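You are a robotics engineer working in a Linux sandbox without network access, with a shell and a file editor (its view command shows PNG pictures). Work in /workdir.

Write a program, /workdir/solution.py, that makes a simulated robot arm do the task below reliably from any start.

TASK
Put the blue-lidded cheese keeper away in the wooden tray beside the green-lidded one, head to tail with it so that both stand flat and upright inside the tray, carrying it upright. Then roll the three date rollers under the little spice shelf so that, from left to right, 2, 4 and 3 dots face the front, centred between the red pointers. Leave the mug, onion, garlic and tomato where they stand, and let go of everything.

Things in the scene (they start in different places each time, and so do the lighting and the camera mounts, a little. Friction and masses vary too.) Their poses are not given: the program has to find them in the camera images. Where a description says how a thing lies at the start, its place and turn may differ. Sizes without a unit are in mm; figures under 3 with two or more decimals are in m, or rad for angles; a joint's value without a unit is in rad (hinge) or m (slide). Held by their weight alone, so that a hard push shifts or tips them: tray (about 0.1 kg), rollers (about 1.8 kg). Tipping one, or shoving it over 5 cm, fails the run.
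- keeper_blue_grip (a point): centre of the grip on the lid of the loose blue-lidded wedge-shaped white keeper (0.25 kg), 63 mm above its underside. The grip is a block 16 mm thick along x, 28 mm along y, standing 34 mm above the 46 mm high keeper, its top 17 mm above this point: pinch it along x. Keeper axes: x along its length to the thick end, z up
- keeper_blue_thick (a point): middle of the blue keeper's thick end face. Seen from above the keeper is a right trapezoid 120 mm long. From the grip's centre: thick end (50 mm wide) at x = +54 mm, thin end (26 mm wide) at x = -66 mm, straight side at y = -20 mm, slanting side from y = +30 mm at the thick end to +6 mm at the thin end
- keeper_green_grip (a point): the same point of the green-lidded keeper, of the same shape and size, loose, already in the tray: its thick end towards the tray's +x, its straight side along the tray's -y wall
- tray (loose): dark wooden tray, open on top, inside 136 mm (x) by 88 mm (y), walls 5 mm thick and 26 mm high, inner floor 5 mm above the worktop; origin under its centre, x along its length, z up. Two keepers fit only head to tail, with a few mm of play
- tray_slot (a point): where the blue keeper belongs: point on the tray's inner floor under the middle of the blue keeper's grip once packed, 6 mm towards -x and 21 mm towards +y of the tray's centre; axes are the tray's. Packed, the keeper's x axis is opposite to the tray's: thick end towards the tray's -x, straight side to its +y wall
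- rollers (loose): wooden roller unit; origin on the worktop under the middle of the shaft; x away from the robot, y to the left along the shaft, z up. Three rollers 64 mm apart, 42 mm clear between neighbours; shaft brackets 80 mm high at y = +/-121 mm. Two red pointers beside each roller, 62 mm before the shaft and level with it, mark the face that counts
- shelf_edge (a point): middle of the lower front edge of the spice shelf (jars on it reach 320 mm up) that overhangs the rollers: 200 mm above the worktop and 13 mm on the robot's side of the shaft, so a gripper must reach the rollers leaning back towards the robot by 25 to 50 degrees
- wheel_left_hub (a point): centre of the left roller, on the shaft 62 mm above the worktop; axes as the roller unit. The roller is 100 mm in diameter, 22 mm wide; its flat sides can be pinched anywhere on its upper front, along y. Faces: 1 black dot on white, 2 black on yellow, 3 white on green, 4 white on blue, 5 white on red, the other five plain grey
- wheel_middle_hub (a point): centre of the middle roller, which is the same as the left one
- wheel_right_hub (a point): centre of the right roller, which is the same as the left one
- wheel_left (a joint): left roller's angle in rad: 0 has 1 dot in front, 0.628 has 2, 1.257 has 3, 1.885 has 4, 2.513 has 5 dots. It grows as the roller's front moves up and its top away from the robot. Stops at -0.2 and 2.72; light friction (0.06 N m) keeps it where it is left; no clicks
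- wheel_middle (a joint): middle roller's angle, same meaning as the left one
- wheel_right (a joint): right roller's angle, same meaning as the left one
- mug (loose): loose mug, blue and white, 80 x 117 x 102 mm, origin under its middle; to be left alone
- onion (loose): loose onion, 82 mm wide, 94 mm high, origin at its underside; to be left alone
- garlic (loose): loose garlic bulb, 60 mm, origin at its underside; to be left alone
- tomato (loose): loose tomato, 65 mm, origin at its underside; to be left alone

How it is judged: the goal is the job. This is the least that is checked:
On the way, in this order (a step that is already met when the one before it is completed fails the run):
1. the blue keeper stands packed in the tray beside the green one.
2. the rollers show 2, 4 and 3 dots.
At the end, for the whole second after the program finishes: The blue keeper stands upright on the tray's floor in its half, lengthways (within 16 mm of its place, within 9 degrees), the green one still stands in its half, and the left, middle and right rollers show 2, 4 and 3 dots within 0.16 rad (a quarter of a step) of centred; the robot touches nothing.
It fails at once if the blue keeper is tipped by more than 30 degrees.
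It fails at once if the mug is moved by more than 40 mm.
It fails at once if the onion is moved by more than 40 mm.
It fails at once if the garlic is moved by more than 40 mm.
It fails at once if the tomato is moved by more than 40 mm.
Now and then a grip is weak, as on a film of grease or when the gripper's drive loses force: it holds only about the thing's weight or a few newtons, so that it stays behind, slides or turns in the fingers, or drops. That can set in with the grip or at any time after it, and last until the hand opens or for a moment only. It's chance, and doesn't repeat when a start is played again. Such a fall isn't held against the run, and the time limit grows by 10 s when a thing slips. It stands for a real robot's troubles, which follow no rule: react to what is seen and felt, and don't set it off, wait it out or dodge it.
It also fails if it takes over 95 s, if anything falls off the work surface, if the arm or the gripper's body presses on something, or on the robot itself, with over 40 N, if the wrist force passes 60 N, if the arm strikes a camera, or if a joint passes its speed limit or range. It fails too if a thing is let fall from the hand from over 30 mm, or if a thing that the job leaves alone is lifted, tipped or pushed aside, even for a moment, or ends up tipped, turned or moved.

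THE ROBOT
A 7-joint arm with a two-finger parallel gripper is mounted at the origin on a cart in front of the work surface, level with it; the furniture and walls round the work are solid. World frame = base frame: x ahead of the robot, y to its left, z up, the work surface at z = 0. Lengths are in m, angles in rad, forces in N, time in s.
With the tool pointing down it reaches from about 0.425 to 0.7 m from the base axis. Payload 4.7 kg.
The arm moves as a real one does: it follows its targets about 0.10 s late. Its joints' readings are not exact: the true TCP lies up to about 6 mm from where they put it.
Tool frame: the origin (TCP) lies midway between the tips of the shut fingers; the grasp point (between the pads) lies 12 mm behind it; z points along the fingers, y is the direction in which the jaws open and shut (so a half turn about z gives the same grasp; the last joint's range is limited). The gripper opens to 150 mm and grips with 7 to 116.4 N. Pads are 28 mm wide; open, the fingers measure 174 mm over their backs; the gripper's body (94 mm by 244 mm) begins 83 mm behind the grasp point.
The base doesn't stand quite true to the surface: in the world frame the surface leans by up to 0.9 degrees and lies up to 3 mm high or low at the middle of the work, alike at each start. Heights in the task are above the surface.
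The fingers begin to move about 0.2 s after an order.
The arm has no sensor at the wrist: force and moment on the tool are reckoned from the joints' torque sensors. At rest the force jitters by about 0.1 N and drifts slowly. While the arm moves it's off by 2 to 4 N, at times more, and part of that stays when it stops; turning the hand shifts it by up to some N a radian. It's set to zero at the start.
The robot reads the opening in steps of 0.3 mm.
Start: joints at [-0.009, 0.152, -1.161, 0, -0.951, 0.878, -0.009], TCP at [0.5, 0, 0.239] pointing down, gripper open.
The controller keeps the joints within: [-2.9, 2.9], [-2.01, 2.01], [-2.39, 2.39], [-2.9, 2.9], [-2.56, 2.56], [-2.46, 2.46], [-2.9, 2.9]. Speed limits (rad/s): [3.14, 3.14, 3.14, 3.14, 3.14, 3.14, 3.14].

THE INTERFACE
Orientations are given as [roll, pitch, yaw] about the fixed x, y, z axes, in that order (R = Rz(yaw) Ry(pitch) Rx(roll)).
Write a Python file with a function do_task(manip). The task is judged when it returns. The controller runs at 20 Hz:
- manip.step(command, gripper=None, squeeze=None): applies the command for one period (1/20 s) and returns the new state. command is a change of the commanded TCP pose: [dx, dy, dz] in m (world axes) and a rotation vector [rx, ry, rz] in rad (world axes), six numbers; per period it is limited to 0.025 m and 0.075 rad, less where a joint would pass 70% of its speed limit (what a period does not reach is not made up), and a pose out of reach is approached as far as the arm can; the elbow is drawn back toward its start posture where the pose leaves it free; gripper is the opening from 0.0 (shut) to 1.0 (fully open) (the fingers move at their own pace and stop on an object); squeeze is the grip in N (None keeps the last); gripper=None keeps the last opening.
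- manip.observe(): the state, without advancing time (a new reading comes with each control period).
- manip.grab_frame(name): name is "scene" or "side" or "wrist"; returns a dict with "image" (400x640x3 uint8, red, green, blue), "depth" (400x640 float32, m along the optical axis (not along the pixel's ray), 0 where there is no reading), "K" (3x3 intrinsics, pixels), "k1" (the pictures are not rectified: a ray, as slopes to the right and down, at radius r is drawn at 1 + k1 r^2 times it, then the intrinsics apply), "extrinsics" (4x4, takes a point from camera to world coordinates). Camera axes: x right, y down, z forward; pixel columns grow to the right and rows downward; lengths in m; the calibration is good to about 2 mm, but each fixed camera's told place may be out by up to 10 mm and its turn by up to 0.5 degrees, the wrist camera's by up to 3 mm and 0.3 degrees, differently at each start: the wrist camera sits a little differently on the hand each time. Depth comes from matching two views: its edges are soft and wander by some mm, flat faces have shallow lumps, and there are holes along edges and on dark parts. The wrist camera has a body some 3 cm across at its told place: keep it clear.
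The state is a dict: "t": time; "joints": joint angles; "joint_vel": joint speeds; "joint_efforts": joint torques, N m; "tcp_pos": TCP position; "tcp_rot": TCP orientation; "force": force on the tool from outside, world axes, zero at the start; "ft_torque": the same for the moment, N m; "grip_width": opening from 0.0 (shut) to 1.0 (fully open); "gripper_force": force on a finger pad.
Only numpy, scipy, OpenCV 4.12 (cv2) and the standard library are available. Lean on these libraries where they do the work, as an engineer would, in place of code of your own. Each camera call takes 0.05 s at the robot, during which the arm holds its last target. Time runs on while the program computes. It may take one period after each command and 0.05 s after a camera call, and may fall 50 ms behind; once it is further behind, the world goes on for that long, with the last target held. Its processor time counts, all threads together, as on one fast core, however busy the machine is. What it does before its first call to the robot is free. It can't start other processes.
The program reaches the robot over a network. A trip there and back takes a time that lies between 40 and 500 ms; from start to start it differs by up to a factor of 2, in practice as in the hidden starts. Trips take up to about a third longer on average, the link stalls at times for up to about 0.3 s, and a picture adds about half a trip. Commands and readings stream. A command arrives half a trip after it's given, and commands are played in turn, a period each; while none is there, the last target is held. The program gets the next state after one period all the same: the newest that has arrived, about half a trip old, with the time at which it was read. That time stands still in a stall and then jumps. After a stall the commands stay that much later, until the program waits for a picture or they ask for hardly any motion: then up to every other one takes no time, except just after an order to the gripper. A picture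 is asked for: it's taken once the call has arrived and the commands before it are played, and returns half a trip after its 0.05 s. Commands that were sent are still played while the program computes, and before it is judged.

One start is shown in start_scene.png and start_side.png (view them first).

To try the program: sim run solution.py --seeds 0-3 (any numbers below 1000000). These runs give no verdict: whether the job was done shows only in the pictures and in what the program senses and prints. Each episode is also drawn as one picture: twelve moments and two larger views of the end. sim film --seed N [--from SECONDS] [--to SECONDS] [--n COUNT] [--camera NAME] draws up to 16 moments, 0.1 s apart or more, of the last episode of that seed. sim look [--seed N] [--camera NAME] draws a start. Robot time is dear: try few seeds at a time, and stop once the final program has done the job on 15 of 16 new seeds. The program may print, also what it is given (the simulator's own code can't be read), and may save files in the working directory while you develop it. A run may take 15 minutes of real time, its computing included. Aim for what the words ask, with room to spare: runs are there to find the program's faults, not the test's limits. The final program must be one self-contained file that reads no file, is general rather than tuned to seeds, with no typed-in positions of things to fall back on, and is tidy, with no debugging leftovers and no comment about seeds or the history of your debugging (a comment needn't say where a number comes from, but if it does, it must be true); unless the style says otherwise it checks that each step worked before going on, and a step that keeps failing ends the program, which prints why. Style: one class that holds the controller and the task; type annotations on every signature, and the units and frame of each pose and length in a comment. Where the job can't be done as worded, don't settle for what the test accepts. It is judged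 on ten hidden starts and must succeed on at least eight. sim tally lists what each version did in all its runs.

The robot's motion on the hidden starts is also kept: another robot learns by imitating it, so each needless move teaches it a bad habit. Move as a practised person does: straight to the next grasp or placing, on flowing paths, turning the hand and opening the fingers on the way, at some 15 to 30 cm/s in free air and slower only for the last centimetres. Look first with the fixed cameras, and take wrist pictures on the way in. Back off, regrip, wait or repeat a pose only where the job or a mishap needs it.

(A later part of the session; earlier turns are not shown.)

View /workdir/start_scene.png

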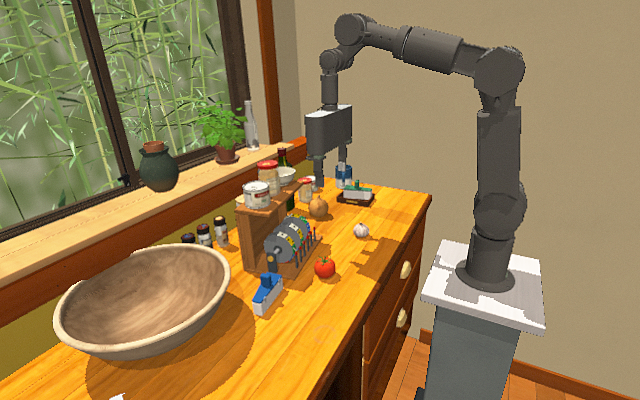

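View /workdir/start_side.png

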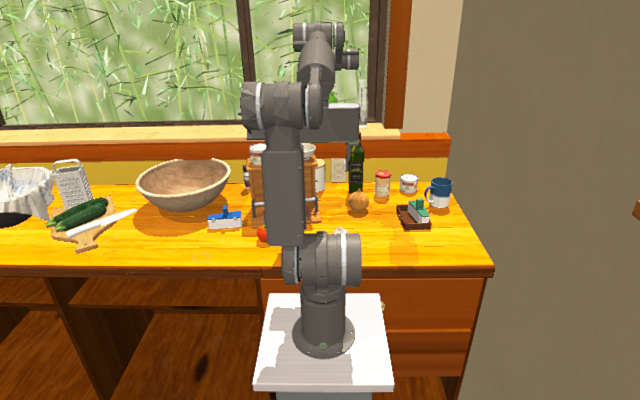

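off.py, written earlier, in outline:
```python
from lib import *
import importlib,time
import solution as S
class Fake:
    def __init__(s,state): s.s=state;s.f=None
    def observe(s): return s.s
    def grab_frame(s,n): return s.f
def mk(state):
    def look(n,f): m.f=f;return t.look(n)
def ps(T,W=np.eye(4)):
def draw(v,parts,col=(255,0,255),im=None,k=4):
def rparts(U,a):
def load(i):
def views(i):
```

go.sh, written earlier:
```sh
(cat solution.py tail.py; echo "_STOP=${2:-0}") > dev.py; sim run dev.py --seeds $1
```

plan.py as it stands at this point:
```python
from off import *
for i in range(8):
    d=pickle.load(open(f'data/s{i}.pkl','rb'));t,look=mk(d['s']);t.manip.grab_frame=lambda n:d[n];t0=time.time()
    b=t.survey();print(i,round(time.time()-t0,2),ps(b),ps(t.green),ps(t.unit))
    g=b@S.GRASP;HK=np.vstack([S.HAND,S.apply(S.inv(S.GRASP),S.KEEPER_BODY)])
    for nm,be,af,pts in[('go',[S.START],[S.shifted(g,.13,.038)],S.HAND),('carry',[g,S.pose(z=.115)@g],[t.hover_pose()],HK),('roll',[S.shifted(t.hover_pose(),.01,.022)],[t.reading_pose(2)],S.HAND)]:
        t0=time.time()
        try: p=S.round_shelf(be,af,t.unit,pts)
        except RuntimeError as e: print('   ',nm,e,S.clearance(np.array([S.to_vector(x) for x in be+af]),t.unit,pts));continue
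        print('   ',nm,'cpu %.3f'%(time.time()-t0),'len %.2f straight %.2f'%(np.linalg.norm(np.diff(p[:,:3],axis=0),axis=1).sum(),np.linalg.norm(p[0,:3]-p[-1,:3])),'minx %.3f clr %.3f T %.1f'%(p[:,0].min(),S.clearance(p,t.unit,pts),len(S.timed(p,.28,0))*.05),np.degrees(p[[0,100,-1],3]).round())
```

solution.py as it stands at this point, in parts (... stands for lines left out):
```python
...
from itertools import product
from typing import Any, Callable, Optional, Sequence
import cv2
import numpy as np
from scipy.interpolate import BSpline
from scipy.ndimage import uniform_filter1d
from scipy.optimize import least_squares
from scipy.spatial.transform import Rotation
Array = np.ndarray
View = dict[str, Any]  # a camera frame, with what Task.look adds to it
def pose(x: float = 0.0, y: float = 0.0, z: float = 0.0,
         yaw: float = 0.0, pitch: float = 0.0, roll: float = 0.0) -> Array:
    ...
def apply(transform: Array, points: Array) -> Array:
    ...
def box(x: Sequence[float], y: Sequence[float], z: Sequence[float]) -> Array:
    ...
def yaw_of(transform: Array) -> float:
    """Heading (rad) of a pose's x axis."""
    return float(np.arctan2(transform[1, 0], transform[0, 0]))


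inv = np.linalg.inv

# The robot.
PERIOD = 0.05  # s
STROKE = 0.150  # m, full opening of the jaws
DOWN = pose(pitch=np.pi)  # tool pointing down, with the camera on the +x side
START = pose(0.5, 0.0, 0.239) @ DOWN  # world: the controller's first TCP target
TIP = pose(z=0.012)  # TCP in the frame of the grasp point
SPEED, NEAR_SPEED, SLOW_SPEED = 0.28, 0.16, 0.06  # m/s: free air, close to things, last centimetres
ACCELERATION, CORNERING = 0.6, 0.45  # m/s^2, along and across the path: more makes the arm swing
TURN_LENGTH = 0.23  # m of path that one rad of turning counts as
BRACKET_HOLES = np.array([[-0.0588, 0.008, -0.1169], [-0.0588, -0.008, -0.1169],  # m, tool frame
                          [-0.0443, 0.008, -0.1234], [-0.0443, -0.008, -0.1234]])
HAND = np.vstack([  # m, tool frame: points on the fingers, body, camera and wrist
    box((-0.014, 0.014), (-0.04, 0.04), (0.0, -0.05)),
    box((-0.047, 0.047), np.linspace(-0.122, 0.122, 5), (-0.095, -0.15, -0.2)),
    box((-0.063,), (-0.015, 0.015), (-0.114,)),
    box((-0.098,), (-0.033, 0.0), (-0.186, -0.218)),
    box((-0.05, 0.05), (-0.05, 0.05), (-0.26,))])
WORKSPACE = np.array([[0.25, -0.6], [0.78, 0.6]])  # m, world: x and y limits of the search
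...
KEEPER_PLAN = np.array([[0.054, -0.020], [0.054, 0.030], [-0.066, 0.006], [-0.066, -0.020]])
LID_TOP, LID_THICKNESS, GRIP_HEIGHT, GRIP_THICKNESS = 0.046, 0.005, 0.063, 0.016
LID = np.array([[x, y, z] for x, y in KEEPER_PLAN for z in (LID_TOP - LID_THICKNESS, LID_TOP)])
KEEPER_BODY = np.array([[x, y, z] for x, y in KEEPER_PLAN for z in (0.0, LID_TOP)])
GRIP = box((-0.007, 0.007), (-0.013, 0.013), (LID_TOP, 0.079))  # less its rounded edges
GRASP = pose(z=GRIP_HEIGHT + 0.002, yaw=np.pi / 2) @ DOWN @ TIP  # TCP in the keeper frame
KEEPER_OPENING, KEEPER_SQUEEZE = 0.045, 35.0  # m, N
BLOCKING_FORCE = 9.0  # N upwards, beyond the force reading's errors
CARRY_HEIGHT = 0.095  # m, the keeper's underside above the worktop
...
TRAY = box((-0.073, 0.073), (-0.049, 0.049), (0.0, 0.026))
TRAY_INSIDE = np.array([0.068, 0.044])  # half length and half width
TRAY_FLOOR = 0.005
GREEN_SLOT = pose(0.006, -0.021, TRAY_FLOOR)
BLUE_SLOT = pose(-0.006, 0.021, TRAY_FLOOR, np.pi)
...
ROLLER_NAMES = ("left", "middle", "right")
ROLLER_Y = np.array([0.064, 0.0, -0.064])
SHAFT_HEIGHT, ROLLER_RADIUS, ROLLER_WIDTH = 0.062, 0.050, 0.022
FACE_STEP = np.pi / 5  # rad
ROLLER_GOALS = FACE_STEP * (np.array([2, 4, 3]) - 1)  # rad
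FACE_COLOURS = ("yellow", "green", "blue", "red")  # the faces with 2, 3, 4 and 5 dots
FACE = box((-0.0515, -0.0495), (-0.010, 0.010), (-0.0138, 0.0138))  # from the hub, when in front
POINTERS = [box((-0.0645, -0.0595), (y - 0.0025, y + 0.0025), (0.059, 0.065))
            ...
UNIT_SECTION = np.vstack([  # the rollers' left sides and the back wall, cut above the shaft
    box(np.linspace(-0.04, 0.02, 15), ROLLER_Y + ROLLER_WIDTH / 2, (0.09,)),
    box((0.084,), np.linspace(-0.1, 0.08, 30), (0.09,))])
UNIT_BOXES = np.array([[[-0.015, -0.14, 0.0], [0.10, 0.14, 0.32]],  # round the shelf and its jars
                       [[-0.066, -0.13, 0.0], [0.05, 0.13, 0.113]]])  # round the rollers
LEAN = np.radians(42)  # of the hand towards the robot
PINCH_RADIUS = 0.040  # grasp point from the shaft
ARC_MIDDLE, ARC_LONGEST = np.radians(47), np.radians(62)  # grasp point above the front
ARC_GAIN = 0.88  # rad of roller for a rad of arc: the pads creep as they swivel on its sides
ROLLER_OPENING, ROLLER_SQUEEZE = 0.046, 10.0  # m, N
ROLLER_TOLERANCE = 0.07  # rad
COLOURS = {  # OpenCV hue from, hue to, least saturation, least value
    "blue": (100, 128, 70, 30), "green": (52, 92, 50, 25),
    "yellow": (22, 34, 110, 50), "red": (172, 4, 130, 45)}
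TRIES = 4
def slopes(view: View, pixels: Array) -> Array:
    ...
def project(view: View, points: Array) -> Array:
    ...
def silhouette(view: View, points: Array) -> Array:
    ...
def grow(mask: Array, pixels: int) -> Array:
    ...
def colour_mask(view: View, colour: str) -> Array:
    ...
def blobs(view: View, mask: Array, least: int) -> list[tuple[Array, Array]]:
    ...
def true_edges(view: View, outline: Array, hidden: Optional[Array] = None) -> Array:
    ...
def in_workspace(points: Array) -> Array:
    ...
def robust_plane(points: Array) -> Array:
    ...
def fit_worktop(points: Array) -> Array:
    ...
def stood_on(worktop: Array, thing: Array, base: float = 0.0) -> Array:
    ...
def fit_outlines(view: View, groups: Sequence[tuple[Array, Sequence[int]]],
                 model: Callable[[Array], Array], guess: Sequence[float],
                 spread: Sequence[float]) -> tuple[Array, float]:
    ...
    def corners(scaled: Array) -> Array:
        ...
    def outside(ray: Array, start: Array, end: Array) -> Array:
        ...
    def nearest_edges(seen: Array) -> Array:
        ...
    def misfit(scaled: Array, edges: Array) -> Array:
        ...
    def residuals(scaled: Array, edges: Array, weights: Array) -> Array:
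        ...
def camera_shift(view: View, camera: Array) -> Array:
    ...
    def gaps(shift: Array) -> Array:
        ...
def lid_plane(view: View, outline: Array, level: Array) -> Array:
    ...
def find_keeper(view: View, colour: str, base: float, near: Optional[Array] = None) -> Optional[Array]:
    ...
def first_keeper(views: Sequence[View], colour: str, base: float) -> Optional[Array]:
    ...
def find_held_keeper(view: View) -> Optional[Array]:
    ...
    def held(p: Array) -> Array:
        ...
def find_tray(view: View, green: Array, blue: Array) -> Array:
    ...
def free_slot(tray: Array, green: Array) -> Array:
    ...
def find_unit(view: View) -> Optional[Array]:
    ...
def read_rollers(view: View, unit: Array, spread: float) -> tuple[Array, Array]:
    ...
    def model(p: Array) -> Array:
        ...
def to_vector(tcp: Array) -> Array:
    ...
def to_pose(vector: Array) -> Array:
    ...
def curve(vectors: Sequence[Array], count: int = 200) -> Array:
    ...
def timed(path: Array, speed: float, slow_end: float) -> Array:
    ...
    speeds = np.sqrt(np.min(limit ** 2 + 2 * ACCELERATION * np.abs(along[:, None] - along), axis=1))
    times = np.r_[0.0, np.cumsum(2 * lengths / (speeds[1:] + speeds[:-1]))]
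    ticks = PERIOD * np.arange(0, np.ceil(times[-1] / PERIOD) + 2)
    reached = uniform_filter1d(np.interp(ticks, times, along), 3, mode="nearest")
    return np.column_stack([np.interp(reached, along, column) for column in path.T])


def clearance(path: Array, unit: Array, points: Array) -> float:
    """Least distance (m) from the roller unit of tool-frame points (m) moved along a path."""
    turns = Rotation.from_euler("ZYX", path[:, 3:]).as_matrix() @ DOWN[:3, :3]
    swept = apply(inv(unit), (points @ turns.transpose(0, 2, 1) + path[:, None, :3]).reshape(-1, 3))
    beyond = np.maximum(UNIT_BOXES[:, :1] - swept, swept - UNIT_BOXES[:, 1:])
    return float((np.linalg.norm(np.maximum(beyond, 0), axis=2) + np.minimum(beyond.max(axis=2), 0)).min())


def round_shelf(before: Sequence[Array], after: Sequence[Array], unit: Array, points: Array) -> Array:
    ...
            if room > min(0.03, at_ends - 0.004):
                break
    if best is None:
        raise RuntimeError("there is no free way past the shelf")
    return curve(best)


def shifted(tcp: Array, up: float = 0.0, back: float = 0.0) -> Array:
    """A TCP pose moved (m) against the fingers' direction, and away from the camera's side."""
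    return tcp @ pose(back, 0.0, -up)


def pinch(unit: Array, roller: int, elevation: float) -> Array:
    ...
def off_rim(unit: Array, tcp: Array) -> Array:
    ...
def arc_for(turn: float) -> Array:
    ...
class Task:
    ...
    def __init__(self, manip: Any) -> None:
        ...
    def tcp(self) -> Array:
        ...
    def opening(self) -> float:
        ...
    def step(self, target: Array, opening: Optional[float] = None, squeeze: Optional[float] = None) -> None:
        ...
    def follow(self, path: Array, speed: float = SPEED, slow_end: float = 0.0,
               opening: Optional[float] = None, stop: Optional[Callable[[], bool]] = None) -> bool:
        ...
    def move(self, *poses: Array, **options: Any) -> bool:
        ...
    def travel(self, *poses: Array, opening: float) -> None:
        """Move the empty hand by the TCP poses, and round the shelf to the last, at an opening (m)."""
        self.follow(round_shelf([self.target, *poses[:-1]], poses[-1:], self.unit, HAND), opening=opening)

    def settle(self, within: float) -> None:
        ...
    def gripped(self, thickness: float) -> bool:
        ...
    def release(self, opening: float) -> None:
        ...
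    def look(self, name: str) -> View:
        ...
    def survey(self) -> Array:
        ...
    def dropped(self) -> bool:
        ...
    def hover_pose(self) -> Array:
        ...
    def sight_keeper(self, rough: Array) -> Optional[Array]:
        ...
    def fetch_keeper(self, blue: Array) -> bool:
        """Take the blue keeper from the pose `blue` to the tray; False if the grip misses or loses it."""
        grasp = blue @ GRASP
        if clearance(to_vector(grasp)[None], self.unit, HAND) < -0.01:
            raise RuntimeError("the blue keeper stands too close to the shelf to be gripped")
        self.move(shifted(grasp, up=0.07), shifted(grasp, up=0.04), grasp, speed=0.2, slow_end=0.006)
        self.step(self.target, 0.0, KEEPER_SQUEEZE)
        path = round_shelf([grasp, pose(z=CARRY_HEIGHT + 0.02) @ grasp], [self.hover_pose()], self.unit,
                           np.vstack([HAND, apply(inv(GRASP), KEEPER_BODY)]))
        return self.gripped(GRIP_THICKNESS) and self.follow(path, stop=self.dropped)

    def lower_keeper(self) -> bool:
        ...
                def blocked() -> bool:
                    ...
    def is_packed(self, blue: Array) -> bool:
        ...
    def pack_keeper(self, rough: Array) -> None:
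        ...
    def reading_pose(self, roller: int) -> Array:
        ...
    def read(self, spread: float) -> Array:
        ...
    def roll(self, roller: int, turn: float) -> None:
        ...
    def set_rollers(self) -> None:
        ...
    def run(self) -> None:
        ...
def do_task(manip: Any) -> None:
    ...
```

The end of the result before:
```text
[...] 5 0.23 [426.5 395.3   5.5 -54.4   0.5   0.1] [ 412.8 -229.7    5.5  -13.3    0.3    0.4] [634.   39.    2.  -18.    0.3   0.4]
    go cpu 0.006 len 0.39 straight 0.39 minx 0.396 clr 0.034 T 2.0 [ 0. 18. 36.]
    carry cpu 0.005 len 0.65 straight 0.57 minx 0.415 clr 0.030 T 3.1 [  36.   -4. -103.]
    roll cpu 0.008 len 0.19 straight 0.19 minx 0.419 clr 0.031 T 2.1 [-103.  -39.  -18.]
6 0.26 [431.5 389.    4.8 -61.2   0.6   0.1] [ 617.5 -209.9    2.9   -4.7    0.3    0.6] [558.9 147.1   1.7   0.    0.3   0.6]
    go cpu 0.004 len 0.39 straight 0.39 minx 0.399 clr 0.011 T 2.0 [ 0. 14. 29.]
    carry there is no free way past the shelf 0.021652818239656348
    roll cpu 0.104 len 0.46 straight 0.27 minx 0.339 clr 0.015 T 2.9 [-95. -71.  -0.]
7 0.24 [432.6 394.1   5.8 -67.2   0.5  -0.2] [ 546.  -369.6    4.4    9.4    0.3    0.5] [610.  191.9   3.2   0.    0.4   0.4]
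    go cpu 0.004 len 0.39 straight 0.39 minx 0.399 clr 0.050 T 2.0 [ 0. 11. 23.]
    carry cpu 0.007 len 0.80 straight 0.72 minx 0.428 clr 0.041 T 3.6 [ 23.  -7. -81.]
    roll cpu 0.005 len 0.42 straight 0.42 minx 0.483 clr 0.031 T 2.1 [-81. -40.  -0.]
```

```bash
cd /workdir; cat > ed.py <<'E'
s=open('solution.py').read()
def between(a,b,new):
    global s
    i=s.index(a);j=s.index(b,i);s=s[:i]+new+s[j:];open('solution.py','w').write(s)
def rep(a,b):
    global s
    assert s.count(a)==1,(a,s.count(a));s=s.replace(a,b);open('solution.py','w').write(s)
E
python3 - <<'E'
from ed import *
between('def clearance','def shifted','''def clearance(path: Array, unit: Array, points: Array) -> Array:
    """For each pose vector, the distance (m) of tool-frame points (m) from the roller unit."""
    turns = Rotation.from_euler("ZYX", path[:, 3:]).as_matrix() @ DOWN[:3, :3]
    swept = apply(inv(unit), points @ turns.transpose(0, 2, 1) + path[:, None, :3]).transpose(2, 0, 1)
    distances = []
    for low, high in UNIT_BOXES[..., None, None]:
        beyond = np.maximum(low - swept, swept - high)
        distances.append(np.linalg.norm(np.maximum(beyond, 0), axis=0) + np.minimum(beyond.max(axis=0), 0))
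    return np.min(distances, axis=(0, 2))


def round_shelf(before: Sequence[Array], goal: Array, unit: Array, points: Array) -> Array:
    """A short path by the TCP poses `before` to `goal` that keeps tool-frame `points` (m) off the unit."""
    head, last = [to_vector(tcp) for tcp in before], to_vector(goal)
    straight = np.linspace(head[-1], last, 5)[1:-1]
    at_first, at_last = clearance(np.array([head[0], last]), unit, points) - 0.002

    def corners(offsets: Array) -> Array:
        vias = straight.copy()
        vias[:, [0, 1, 3]] += offsets.reshape(-1, 3) / (1.0, 1.0, 0.15)
        return np.array([*head, *vias, last])

    def shortfall(offsets: Array) -> Array:
        path = curve(corners(offsets), 30)
        away = np.linalg.norm(path[:, None, :3] - path[[0, -1], :3], axis=2)
        wanted = np.minimum(SHELF_MARGIN, np.min((at_first, at_last) + 0.2 * away, axis=1))
        return np.maximum(wanted - clearance(path, unit, points), 0)

    def costs(offsets: Array) -> Array:
        legs = np.diff(corners(offsets)[-5:, [0, 1, 3]] * (1.0, 1.0, 0.15), axis=0)
        return np.r_[legs.ravel(), 0.7 * np.diff(legs, axis=0).ravel(), 12 * shortfall(offsets)]

    offsets = np.zeros(9)
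    if shortfall(offsets).max() > 0.003:
        detour = np.tile([-0.15, 0.0, 0.0], 3)
        offsets = least_squares(costs, detour, x_scale=0.2, ftol=0.003, max_nfev=20).x
        if shortfall(offsets).max() > SHELF_MARGIN / 2:
            raise RuntimeError("there is no free way past the shelf")
    return curve(corners(offsets))


''')
rep("np.linspace(-0.122, 0.122, 5), (-0.095, -0.15, -0.2))","np.linspace(-0.122, 0.122, 9), (-0.095, -0.17))")
rep("LEAN = ","SHELF_MARGIN = 0.032  # kept from them in passing\nLEAN = ")
rep("poses[-1:], self.unit","poses[-1], self.unit")
rep("[self.hover_pose()], self.unit","self.hover_pose(), self.unit")
rep("self.unit, HAND) < -0.01","self.unit, HAND)[0] < -0.01")
E
sed -i 's/S.round_shelf(be,af,/S.round_shelf(be,af[0],/; s/S.clearance(p,t.unit,pts)/S.clearance(p,t.unit,pts)[25:-25].min()/' plan.py; OMP_NUM_THREADS=1 python3 plan.py
```

```text
0 0.34 [377.4 365.6   5.6 -66.1   0.7   0.1] [ 543.3 -307.6    1.5    6.5    0.1    0.7] [544.  141.    2.1  -6.    0.3   0.7]
    go cpu 0.057 len 0.40 straight 0.38 minx 0.343 clr 0.020 T 2.1 [ 0. 10. 24.]
    carry cpu 0.041 len 0.76 straight 0.64 minx 0.339 clr 0.023 T 3.5 [ 24.  -8. -84.]
    roll cpu 0.067 len 0.37 straight 0.33 minx 0.400 clr 0.031 T 2.1 [-84. -39.  -6.]
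1 0.24 [ 539.4  337.9    6.5 -103.5    0.5   -0.4] [ 570.9 -301.9    5.1   -2.8    0.3    0.5] [607.   59.9   3.5  -4.    0.3   0.5]
    go cpu 0.001 len 0.35 straight 0.35 minx 0.500 clr 0.035 T 1.9 [  0.  -7. -13.]
    carry cpu 0.023 len 0.74 straight 0.59 minx 0.411 clr 0.029 T 3.5 [-13. -28. -93.]
    roll cpu 0.067 len 0.32 straight 0.24 minx 0.458 clr 0.030 T 2.1 [-93. -43.  -4.]
2 0.24 [532.5 362.4   6.8 -58.    0.7   0.1] [ 542.1 -316.4    4.4   -9.9    0.4    0.6] [568.   48.    3.2  -4.    0.3   0.6]
    go cpu 0.052 len 0.39 straight 0.34 minx 0.431 clr 0.030 T 2.1 [ 0.  9. 32.]
    carry cpu 0.028 len 0.85 straight 0.63 minx 0.333 clr 0.024 T 3.8 [  32.  -17. -100.]
    roll cpu 0.056 len 0.34 straight 0.25 minx 0.424 clr 0.030 T 2.2 [-100.  -47.   -4.]
3 0.24 [536.2 232.    3.3 -87.    0.4  -0.2] [ 455.1 -392.9    4.8    5.7    0.1    0.4] [628.   -6.1   1.6  -8.    0.2   0.3]
    go cpu 0.001 len 0.23 straight 0.23 minx 0.499 clr 0.055 T 1.5 [0. 1. 3.]
    carry cpu 0.035 len 0.66 straight 0.58 minx 0.433 clr 0.032 T 3.2 [  3. -30. -84.]
    roll cpu 0.039 len 0.27 straight 0.27 minx 0.436 clr 0.032 T 1.8 [-84. -45.  -8.]
4 0.26 [368.1 368.8   6.  -98.5   0.5  -0.3] [ 543.4 -298.7    3.8   -3.8    0.3    0.5] [583.   75.    2.2   0.    0.3   0.5]
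    go cpu 0.001 len 0.41 straight 0.41 minx 0.331 clr 0.041 T 2.1 [ 0. -4. -9.]
    carry cpu 0.050 len 0.74 straight 0.64 minx 0.358 clr 0.032 T 3.5 [ -9. -30. -94.]
    roll cpu 0.080 len 0.30 straight 0.24 minx 0.444 clr 0.029 T 2.1 [-94. -40.  -0.]
5 0.26 [426.5 395.3   5.5 -54.4   0.5   0.1] [ 412.8 -229.7    5.5  -13.3    0.3    0.4] [634.   39.    2.  -18.    0.3   0.4]
    go cpu 0.001 len 0.39 straight 0.39 minx 0.396 clr 0.046 T 2.0 [ 0. 18. 36.]
    carry cpu 0.001 len 0.65 straight 0.57 minx 0.415 clr 0.038 T 3.1 [  36.  -17. -103.]
    roll cpu 0.045 len 0.20 straight 0.19 minx 0.418 clr 0.032 T 1.9 [-103.  -60.  -18.]
6 0.25 [431.5 389.    4.8 -61.2   0.6   0.1] [ 617.5 -209.9    2.9   -4.7    0.3    0.6] [558.9 147.1   1.7   0.    0.3   0.6]
    go cpu 0.041 len 0.39 straight 0.39 minx 0.399 clr 0.025 T 2.0 [ 0. 13. 29.]
    carry cpu 0.024 len 0.81 straight 0.57 minx 0.327 clr 0.019 T 3.7 [ 29. -21. -95.]
    roll cpu 0.091 len 0.39 straight 0.27 minx 0.443 clr 0.029 T 2.5 [-95. -33.  -0.]
7 0.27 [432.6 394.1   5.8 -67.2   0.5  -0.2] [ 546.  -369.6    4.4    9.4    0.3    0.5] [610.  191.9   3.2   0.    0.4   0.4]
    go cpu 0.001 len 0.39 straight 0.39 minx 0.399 clr 0.055 T 2.0 [ 0. 11. 23.]
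    carry cpu 0.031 len 0.79 straight 0.72 minx 0.433 clr 0.030 T 3.6 [ 23. -16. -81.]
    roll cpu 0.054 len 0.42 straight 0.42 minx 0.491 clr 0.031 T 2.1 [-81. -39.  -0.]
```

```bash
cd /workdir; rm data/r*.pkl; sh go.sh 0-1
```

```text
seed 0: ran (45.63 s, 0.46 s of it while the program computed)
  peaks (forces smoothed over 0.04 s; joint_speed as a share of its limit): {'wrist_N': 16.54, 'joint_speed': 0.35}
  printed:
    rec 1
    turns [-0.5791  0.5912 -0.752 ]
    turns [-0.5791  0.5912 -0.2922]
    turns [-0.5791  0.5912 -0.0547]
    turns [-0.5791  0.1033 -0.0547]
    turns [-0.5791  0.1279 -0.0547]
    turns [-0.5791  0.1265 -0.0547]
    turns [-0.5791  0.1242 -0.0547]
    turns [-0.5791  0.117  -0.0547]
    Stopped: the middle roller won't turn to its place
seed 1: ran (62.61 s, 0.49 s of it while the program computed)
  peaks (forces smoothed over 0.04 s; joint_speed as a share of its limit): {'wrist_N': 14.53, 'joint_speed': 0.34}
  printed:
    rec 0
    turns [-0.7022  0.4486 -0.6831]
    turns [-0.7225  0.4783 -0.2713]
    turns [-0.7172  0.9599 -0.1793]
    turns [-0.7269  0.9662 -0.1081]
    turns [-0.7194  0.9287 -0.0961]
    turns [-0.7071  0.939  -0.0694]
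    turns [-0.7071  0.2309 -0.0694]
    turns [-0.7071  0.1352 -0.0694]
    turns [-0.7071  0.1526 -0.0694]
    turns [-0.7071  0.0822 -0.0694]
    turns [-0.7071  0.0791 -0.0694]
    Stopped: the middle roller won't turn to its place
seed 0 drawn, picture: /workdir/pics/film_14_0.png
seed 1 drawn, picture: /workdir/pics/film_14_1.png
2 run
```

View /workdir/pics/film_14_1.png

```bash
cd /workdir; python3 -c "
from off import *
trace(1,9,21,2)
"
```

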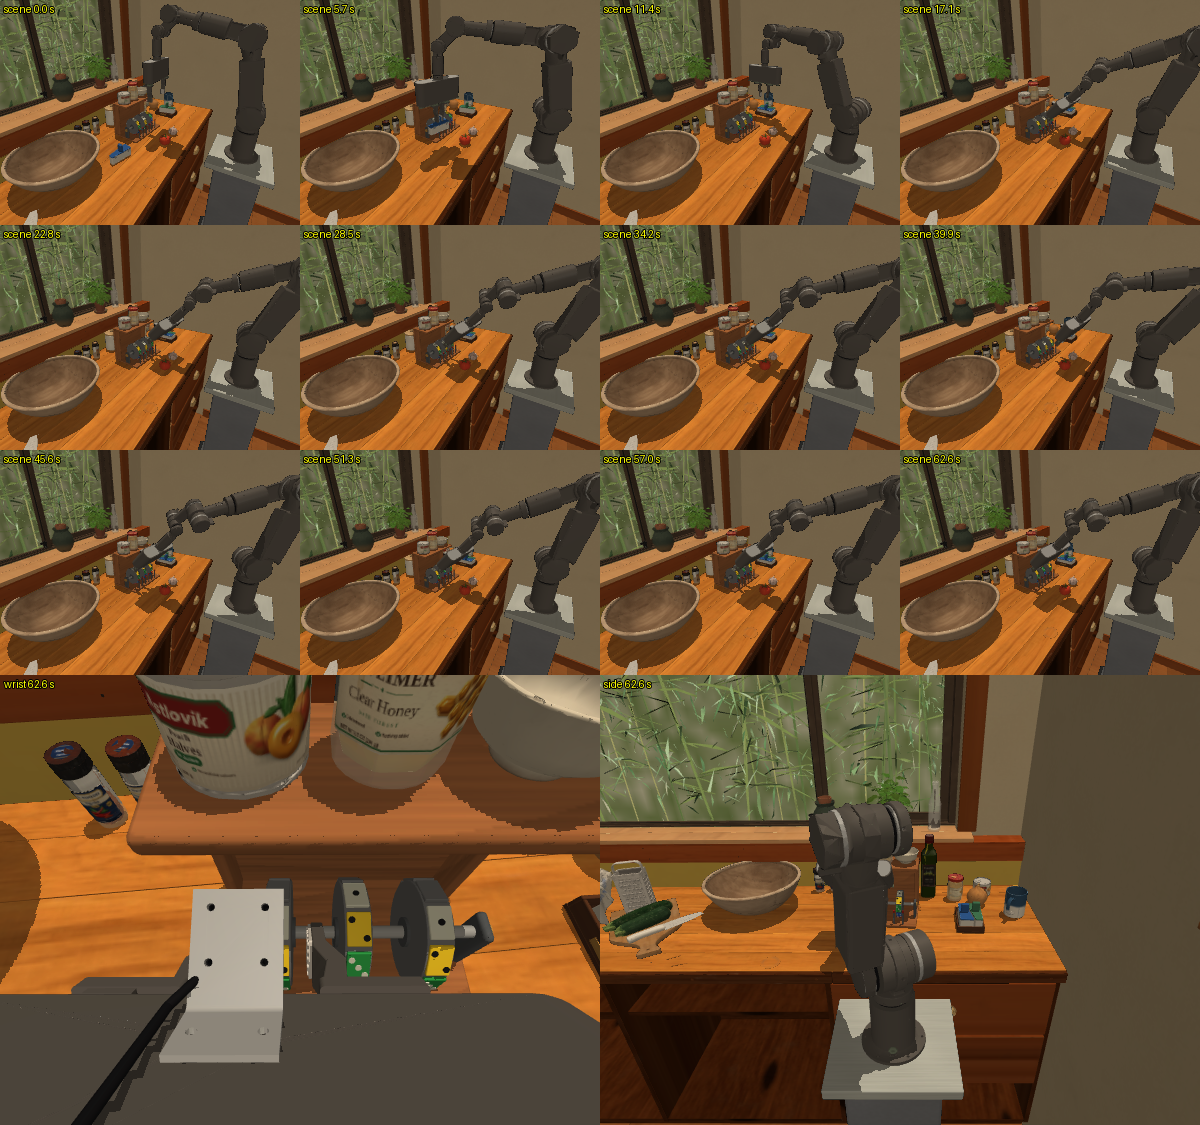

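```text
 9.01 [ 525.8 -267.5  118.1] [ 1.8  6.1 18.8] [0.3 0.  0.2] F [ 5.2 -8.7 -0.9] w 15.7 g 35.0 
 9.12 [ 525.8 -267.5  106.4] [ 4.1 -2.2 21.3] [-0.1 -0.7 -0.2] F [ 5.7 -9.9 -1.4] w 15.7 g 35.0 
 9.22 [ 525.8 -267.5   97.3] [-0.  -4.8 17.1] [-0.1 -0.3 -0.5] F [  4.5 -11.5  -1.1] w 15.7 g 35.0 
 9.32 [ 525.8 -267.5   91. ] [-2.2 -1.2 11.4] [ 0.2  0.2 -0.3] F [ 6.7 -8.1 -2.1] w 15.7 g 35.0 
 9.42 [ 525.8 -267.5   85. ] [-1.7  1.3  9.8] [ 0.2  0.3 -0. ] F [ 6.2 -8.5 -3.1] w 15.7 g 35.0 
 9.53 [ 525.8 -267.5   79. ] [1.2 3.4 9.4] [0.1 0.  0.3] F [ 8.2 -7.  -2.6] w 15.7 g 35.0 
 9.62 [ 525.8 -267.5   73. ] [ 0.5  2.1 10. ] [0.1 0.1 0.2] F [ 6.3 -9.7 -2.7] w 15.7 g 35.0 
 9.71 [ 525.8 -267.5   67. ] [ 0.6  1.5 11.2] [0.  0.  0.1] F [  6.  -10.3  -2. ] w 15.7 g 35.0 
 9.82 [ 525.8 -267.5   61.2] [ 0.9  2.1 10.4] [0.  0.  0.2] F [ 6.7 -9.8 -1.5] w 15.7 g 35.0 
 9.93 [ 525.8 -267.5   57.9] [1.  2.4 7.1] [0.  0.  0.2] F [ 6.8 -9.6 -0.4] w 15.7 g 35.0 
10.02 [ 525.8 -267.5   57.4] [0.5 1.6 2.5] [0.  0.  0.2] F [  5.5 -10.2  -1.9] w 15.7 g 35.0 
10.12 [ 525.8 -267.5   57.4] [0.7 0.7 1. ] [-0. -0.  0.] F [ 6.5 -7.5  4.5] w 15.7 g 35.0 
10.22 [ 525.8 -267.5   57.4] [0.8 0.3 1. ] [-0.  -0.1 -0.1] F [ 6.3 -7.2  5.6] w 15.7 g 35.0 
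10.32 [ 525.8 -267.5   57.4] [0.8 0.2 1. ] [-0.  -0.1 -0.1] F [ 6.3 -7.3  6. ] w 15.7 g 35.0 
10.42 [ 525.8 -267.5   57.4] [0.8 0.  1. ] [-0.  -0.1 -0.1] F [ 6.6 -7.1  6.9] w 15.7 g 35.0 
10.53 [ 525.8 -267.5   57.4] [0.8 0.  1. ] [-0.  -0.1 -0.1] F [ 6.4 -7.   6.4] w 15.7 g 35.0 
10.62 [ 525.8 -267.5   57.4] [0.8 0.  1. ] [-0.  -0.1 -0.1] F [ 6.4 -6.9  6.7] w 15.7 g 35.0 
10.67 [ 525.8 -267.5   57.4] [0.8 0.  1. ] [-0.  -0.1 -0.1] F [ 6.4 -7.   6.7] w 15.7 g 35.0 0.3
10.72 [ 525.8 -267.5   57.4] [0.8 0.  1. ] [-0.  -0.1 -0.1] F [ 6.4 -7.   6.7] w 15.7 g 35.0 
10.81 [ 525.8 -267.5   57.4] [0.8 0.  1. ] [-0.  -0.1 -0.1] F [ 6.3 -6.9  6.8] w 15.7 g 35.0 
10.92 [ 525.8 -267.5   57.4] [ 0.9 -0.1  0.9] [-0.1 -0.1 -0.1] F [ 5.2 -7.1  2.2] w 16.0 g 1.0 
11.03 [ 525.8 -267.5   57.7] [ 0.9 -0.5 -0.8] [-0.1 -0.1 -0.1] F [ 6.6 -8.6  0.1] w 32.9 g 0.0 
11.12 [ 525.8 -267.4   61. ] [ 0.7 -0.5 -4.2] [-0.  -0.1 -0.1] F [ 6.7 -8.9  0.2] w 43.6 g 0.0 
11.21 [ 525.7 -267.1   69.9] [  0.8  -0.9 -13.1] [-0.1 -0.1 -0. ] F [ 6.6 -8.8  0.2] w 44.7 g 0.0 
11.32 [ 525.5 -265.3   84.8] [ -0.1  -2.1 -28. ] [ 0.  0. -0.] F [ 6.7 -9.5 -1.7] w 45.0 g 0.0 
11.43 [ 524.9 -260.5  105. ] [ -3.2  -5.  -40.3] [ 0.3  0.6 -0. ] F [ 6.4 -9.  -4.6] w 45.0 g 0.0 
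11.51 [ 523.8 -251.6  126. ] [ -2.7 -13.3 -45.2] [ 0.3  0.6 -0.2] F [ 6.  -8.5 -3.1] w 45.0 g 0.0 
11.62 [ 522.6 -241.7  141.8] [  0.5 -21.5 -33.7] [-0.  -0.1 -0.5] F [ 6.1 -8.9 -0.6] w 45.0 g 0.0 
11.72 [ 521.7 -233.8  151.6] [  1.  -24.1 -21.9] [-0.3 -0.4 -0.7] F [  7.2 -11.7   0.2] w 45.0 g 0.0 
11.82 [ 521.1 -229.4  156.5] [  0.9 -15.7 -13. ] [-0.2 -0.2 -0.3] F [  6.1 -11.   -0.5] w 45.0 g 0.0 
11.93 [ 521.  -228.2  157.6] [ 0.9 -0.7 -4.9] [0.  0.2 0.4] F [ 8.4 -7.4 -0. ] w 45.0 g 0.0 
frame wrist 12.15 [-0.9  1.7 -1.1]
12.28 [ 520.6 -227.9  157.6] [-0.2  2.2 -1. ] [0.1 0.3 0.2] F [ 7.1 -8.6 -1.5] w 45.0 g 0.0 0.3066666666666667
12.38 [ 518.4 -226.2  157.3] [ 2.2  1.  -0.6] [ 0.3  0.3 -0.6] F [ 6.9 -8.2 -1.5] w 45.0 g 0.0 
12.48 [ 512.6 -221.5  156.5] [ 9.  -4.6  2.7] [ 0.9 -0.  -2.4] F [ 7.8 -8.3 -1.2] w 45.0 g 0.0 
12.57 [ 502.7 -213.5  155.1] [ 20.2 -14.2   5.8] [ 1.4 -0.7 -5. ] F [11.3 -9.2  0.2] w 45.8 g 0.0 
12.68 [ 489.  -202.   153.2] [ 22.1 -22.7   5.5] [ 2.2 -0.1 -7.6] F [ 7.6 -8.7 -1. ] w 46.1 g 0.0 
12.78 [ 472.1 -187.5  150.8] [ 26.7 -31.3   6.9] [  2.6   0.3 -10. ] F [ 8.3 -9.9 -0. ] w 46.1 g 0.0 
12.88 [ 454.5 -171.4  148.2] [ 31.9 -33.1   8. ] [  3.3   0.7 -11.5] F [ 7.9 -8.6  0. ] w 46.1 g 0.0 
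12.98 [ 437.6 -154.6  145.5] [ 27.7 -31.    8.5] [  3.2   1.6 -11.2] F [ 5.3 -6.4  0.9] w 46.1 g 0.0 
13.07 [ 422.  -136.7  142.7] [ 28.3 -31.9   9.1] [  3.3   2.1 -11.5] F [ 7.8 -5.1  0.9] w 46.1 g 0.0 
13.18 [ 409.6 -117.5  140. ] [ 24.  -29.3   9.4] [  2.9   2.3 -10.1] F [ 6.2 -2.5  0.7] w 46.1 g 0.0 
13.28 [401.5 -97.3 137.3] [ 18.1 -33.5   9.7] [ 2.7  2.7 -9.7] F [ 4.2 -5.6 -0.7] w 46.1 g 0.0 
13.37 [397.2 -74.8 134.5] [ 12.2 -38.   10.1] [ 2.5  3.1 -9.3] F [ 3.4 -3.4  0.7] w 46.1 g 0.0 
13.48 [397.2 -49.4 131.6] [  4.2 -38.9   9.9] [ 2.1  3.1 -7.8] F [ 2.2 -2.2  0.4] w 46.1 g 0.0 
13.58 [400.3 -22.1 128.6] [ -1.7 -43.4  10. ] [ 1.8  3.4 -7.2] F [ 3.5 -3.2  0.4] w 46.1 g 0.0 
13.68 [405.    5.4 125.7] [ -6.5 -46.8   9.4] [ 1.6  3.7 -7.1] F [ 2.7 -2.4  0.7] w 46.1 g 0.0 
13.78 [410.4  32.  122.9] [ -9.2 -47.6   8.3] [ 1.2  3.8 -6.8] F [ 2.4 -1.1  0.5] w 46.1 g 0.0 
13.88 [415.4  54.5 120.5] [ -8.6 -42.6   8. ] [ 1.   3.4 -5.9] F [1.2 0.8 1.5] w 46.1 g 0.0 
13.98 [419.3  71.1 118.8] [ -7.6 -31.3   6.8] [ 0.7  2.7 -4.2] F [ 0.4 -0.2  1.5] w 46.1 g 0.0 
14.07 [421.9  81.8 117.7] [ -5.9 -23.2   6.1] [ 0.4  2.  -3. ] F [0.3 0.2 0.4] w 46.1 g 0.0 
14.18 [423.1  86.7 117.2] [ -3.4 -12.3   4.8] [ 0.2  1.  -1.5] F [ 0.6 -0.   1.3] w 46.1 g 0.0 
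14.28 [423.4  87.9 117.1] [-1.6 -5.6  4.2] [ 0.2  0.4 -0.7] F [-0.4  0.2  0.7] w 46.1 g 0.0 
frame wrist 14.4333 [ 0.2 -0.8  3.3]
14.54 [423.7  87.8 117.1] [-0.1 -0.4  1.9] [ 0.1 -0.1 -0.1] F [-0.2 -0.9  1.2] w 46.1 g 0.0 0.3066666666666667
14.59 [424.7  87.7 117.1] [-1.1 -0.2  1.3] [ 0.1 -0.  -0.1] F [-0.2 -0.8  0.9] w 46.1 g 0.0 
14.68 [430.6  86.8 117.3] [-6.8  0.8  0.4] [0.1 0.4 0. ] F [-0.4 -0.7  0.8] w 46.1 g 0.0 
14.79 [442.3  85.1 117.3] [-15.4   3.4  -0.4] [0.2 1.  0.2] F [-0.8 -0.   0.9] w 46.1 g 0.0 
14.89 [457.7  82.9 116.9] [-23.2   4.   -1.6] [0.2 1.6 0.2] F [-0.6 -0.1  1.2] w 46.1 g 0.0 
14.98 [473.5  80.7 115.7] [-28.2   3.4  -3. ] [0.1 1.9 0.2] F [-1.1  0.8  0.7] w 46.1 g 0.0 
15.08 [489.2  78.5 113.5] [-30.3   2.2  -4.1] [-0.1  2.1  0.2] F [-1.4 -0.   0.9] w 46.1 g 0.0 
15.18 [504.6  76.4 109.8] [-29.9   2.2  -2. ] [-0.1  2.   0.3] F [-1.   0.2  1.6] w 46.1 g 0.0 
15.29 [518.9  74.5 104.4] [-27.4   1.8   0.5] [-0.2  1.7  0.2] F [ 0.3 -0.3  1.3] w 46.1 g 0.0 
15.38 [528.9  73.2  98.5] [-23.7   1.2   2.3] [-0.2  1.3  0.2] F [-0.9 -0.9  0.6] w 46.1 g 0.0 
15.48 [534.4  72.6  94.1] [-16.7   0.2   0.9] [-0.3  0.9  0.2] F [-0.9  0.1  1. ] w 46.1 g 0.0 
15.59 [537.1  72.3  91.4] [-10.9  -1.1  -2.3] [-0.3  0.7  0.1] F [ 0.4 -0.8 -0.2] w 46.1 g 0.0 
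15.68 [537.6  72.2  90.9] [-5.9 -1.2 -3.5] [-0.2  0.5  0. ] F [1.7 0.4 0. ] w 46.1 g 0.0 
15.73 [537.6  72.2  90.9] [-3.7 -0.9 -3.3] [-0.2  0.3  0. ] F [2.2 0.5 0.4] w 46.1 g 0.0 0.0
15.79 [537.6  72.2  90.9] [-2.2 -0.6 -2.9] [-0.1  0.2  0. ] F [ 1.3  0.9 -0.2] w 46.1 g 0.0 
15.89 [537.6  72.2  90.9] [-1.  -0.3 -1.8] [-0.1  0.1  0. ] F [0.4 0.9 0.2] w 46.1 g 0.0 
15.99 [537.6  72.2  90.9] [-0.4 -0.1 -1.1] [-0.  0.  0.] F [0.3 1.3 0.1] w 43.6 g 0.0 
16.09 [537.6  72.2  90.9] [-0.2 -0.  -0.8] [-0.  0.  0.] F [0.3 1.3 0.1] w 25.6 g 0.0 
16.19 [537.6  72.2  90.9] [-0.1 -0.8 -0.8] [-0.   0.  -0.1] F [ 1.7  1.4 -1.5] w 21.9 g 10.0 
16.29 [536.4  72.4  90.5] [ 1.1 -0.9 -0.3] [-0.   0.  -0.1] F [ 0.6  1.3 -0.5] w 21.9 g 10.0 
16.38 [532.1  72.9  88.6] [ 5.4 -1.4  1.6] [-0.   0.  -0.1] F [ 0.   1.3 -0.2] w 21.9 g 10.0 
16.48 [527.   73.5  85.5] [10.  -2.   4.8] [-0.  -0.  -0.1] F [ 3.3  1.7 -8. ] w 21.9 g 10.0 
16.58 [522.4  74.   81.6] [13.  -2.3  8.6] [ 0.1 -0.2 -0.2] F [ 5.   2.  -6.9] w 21.9 g 10.0 
16.69 [518.5  74.5  77.1] [14.3 -3.  12.9] [ 0.2 -0.5 -0.2] F [5.2 2.  0.1] w 21.9 g 10.1 
16.78 [515.3  74.8  72.2] [14.4 -2.6 17. ] [ 0.2 -0.8 -0.2] F [ 4.5 -2.9  9.4] w 22.2 g 10.0 
16.88 [513.7  75.   68.9] [11.9 -2.2 16.9] [ 0.1 -0.8 -0.2] F [-0.5 -4.5 16.7] w 22.2 g 10.0 
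16.99 [513.4  75.1  68.3] [ 7.7 -1.7 11.6] [ 0.1 -0.7 -0.2] F [-3.4 -4.2 15.6] w 22.2 g 10.0 
17.09 [513.4  75.1  68.3] [ 4.8 -1.3  7. ] [ 0.2 -0.6 -0.2] F [-2.2 -2.2 12.9] w 22.2 g 10.0 
17.19 [513.4  75.1  68.3] [ 4.1 -1.3  5.8] [ 0.2 -0.6 -0.2] F [-1.8 -2.4 12.1] w 22.2 g 10.0 
17.29 [513.4  75.1  68.3] [ 4.1 -1.2  5.7] [ 0.2 -0.6 -0.2] F [-2.3 -2.7 12.6] w 22.2 g 10.0 
17.39 [513.4  75.1  68.3] [ 4.1 -1.2  5.7] [ 0.2 -0.6 -0.2] F [-2.3 -2.7 12.7] w 22.2 g 10.0 
17.49 [513.4  75.1  68.3] [ 4.1 -1.3  5.7] [ 0.2 -0.6 -0.2] F [-2.4 -2.7 12.7] w 22.2 g 10.0 
17.59 [513.4  75.1  68.3] [ 4.1 -1.2  5.7] [ 0.2 -0.6 -0.2] F [-2.4 -2.6 12.6] w 22.2 g 10.0 
17.63 [513.4  75.1  68.3] [ 4.1 -1.2  5.7] [ 0.2 -0.6 -0.2] F [-2.4 -2.6 12.5] w 22.2 g 10.0 0.3066666666666667
17.68 [513.4  75.1  68.3] [ 4.1 -1.2  5.7] [ 0.2 -0.6 -0.2] F [-2.5 -2.6 12.6] w 22.2 g 10.0 
17.79 [513.4  75.1  68.3] [ 4.1 -1.2  5.7] [ 0.2 -0.6 -0.2] F [-2.5 -2.6 12.5] w 22.2 g 10.0 
17.89 [513.4  75.1  68.3] [ 3.9 -0.9  5.2] [ 0.2 -0.6 -0.2] F [3.6 0.1 4.1] w 23.6 g 0.0 
17.99 [513.2  75.1  68.5] [ 2.3 -0.3  2.8] [ 0.1 -0.4 -0.1] F [2.1 0.5 2.3] w 39.9 g 0.0 
18.08 [511.1  75.4  71. ] [ 4.1 -0.4  0. ] [ 0.1 -0.3 -0.1] F [1.7 0.1 2.5] w 45.3 g 0.0 
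18.18 [505.3  76.7  77.6] [ 8.7 -1.9 -7.6] [-0.1 -0.2  0. ] F [ 3.2 -0.   1.3] w 45.8 g 0.0 
18.29 [497.1  80.5  87.4] [ 12.8  -5.5 -14.7] [-0.1 -0.1  0. ] F [ 3.6 -1.5  0. ] w 46.1 g 0.0 
18.38 [491.3  87.1  95.2] [ 13.1 -10.2 -16.3] [-0.  -0.1  0. ] F [ 1.5 -1.3  0.5] w 46.1 g 0.0 
18.49 [488.7  95.8  99.8] [  6.4 -13.8 -11.9] [-0.2 -0.   0.1] F [ 1.5 -0.9  2.3] w 46.1 g 0.0 
18.59 [489.3 107.3 101.6] [ -0.3 -18.1 -11.3] [-0.2  0.2  0.5] F [1.9 0.  1.8] w 46.1 g 0.0 
18.68 [492.3 121.5 101.2] [ -7.7 -26.   -9.6] [-0.   0.6  0.3] F [-0.5 -0.2 -0.5] w 46.1 g 0.0 
18.79 [494.9 133.5 100.8] [ -9.8 -27.3  -4.4] [0.1 0.4 0.1] F [-0.3 -0.5  1.5] w 46.1 g 0.0 
18.89 [496.3 139.8 100.6] [ -9.3 -21.1  -4.5] [0.  0.5 0. ] F [ 1.5 -1.8  0.7] w 46.1 g 0.0 
18.99 [496.6 141.2 100.6] [-7.1 -9.  -4.3] [0.1 0.4 0.2] F [ 1.4 -1.1  0.1] w 46.1 g 0.0 
frame wrist 19.25 [-2.3  0.8 -2.1]
19.30 [496.6 141.  100.6] [-2.   1.2 -1.9] [-0.   0.1  0.2] F [0.5 0.2 0. ] w 46.1 g 0.0 0.3066666666666667
19.40 [496.8 137.8 101.3] [-1.6  4.8 -2. ] [0.  0.1 0.2] F [-0.2  0.2 -0.4] w 46.1 g 0.0 
19.48 [497.4 129.  103. ] [-1.6 11.9 -3.5] [-0.1  0.1  0.2] F [0.3 1.5 0.3] w 46.1 g 0.0 
19.59 [499.  115.  104.9] [-0.5 20.2 -2.5] [-0.3 -0.1  0.4] F [1.8 3.  0.6] w 46.1 g 0.0 
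19.69 [502.1  99.5 105.4] [-0.7 26.9  2.2] [-0.  -0.3  0.4] F [0.3 1.7 1.8] w 46.1 g 0.0 
19.79 [507.   86.5 103.3] [-2.2 25.9  7.6] [ 0.1 -0.5  0.4] F [-0.   1.5  1.8] w 46.1 g 0.0 
19.90 [512.9  78.2  98.7] [-4.1 17.6 11.5] [-0.  -0.5  0.2] F [0.2 0.8 1.7] w 46.1 g 0.0 
20.00 [518.4  74.3  93.5] [-4.9  8.2 14.6] [-0.1 -0.5 -0.1] F [-0.5  0.8  2.5] w 46.1 g 0.0 
20.10 [522.1  73.1  89.5] [-2.4 -0.9 14.1] [-0.1 -0.5 -0.6] F [0.7 1.6 2.1] w 46.1 g 0.0 
20.19 [523.6  72.8  87.9] [-1.  -4.   8.7] [-0.  -0.3 -0.7] F [0.9 1.2 0.8] w 46.1 g 0.0 
20.30 [523.7  72.8  87.8] [ 0.6 -2.4  3.2] [ 0.1 -0.1 -0.4] F [0.7 0.  1.1] w 46.1 g 0.0 0.0
20.39 [523.7  72.8  87.8] [ 0.5 -1.5  0.8] [ 0.1 -0.  -0.3] F [ 0.7 -0.6  1.4] w 46.1 g 0.0 
20.49 [523.7  72.8  87.8] [ 0.3 -1.2  0.1] [ 0.1 -0.  -0.3] F [ 1.1 -0.7  1.2] w 46.1 g 0.0 
20.58 [523.7  72.8  87.8] [ 0.1 -1.3 -0.3] [ 0.1  0.  -0.3] F [ 1.5 -0.5  1.4] w 39.9 g 0.0 
20.70 [523.7  72.8  87.8] [ 0.  -0.3 -0.5] [ 0.  0. -0.] F [ 2.2 -1.3 -0.4] w 21.9 g 10.0 
20.80 [523.5  72.8  87.6] [ 0.2 -0.3 -0.3] [ 0.  0. -0.] F [ 1.2 -1.4  1.2] w 21.9 g 10.0 
20.90 [521.1  73.2  85.9] [ 2.6 -0.6  1.4] [ 0. -0. -0.] F [ 1.1 -1.3  1.4] w 21.9 g 10.0 
20.99 [516.9  73.7  82.1] [ 6.7 -1.1  5.1] [-0.  -0.1 -0. ] F [ 0.9 -3.3  7.2] w 21.9 g 10.0
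```

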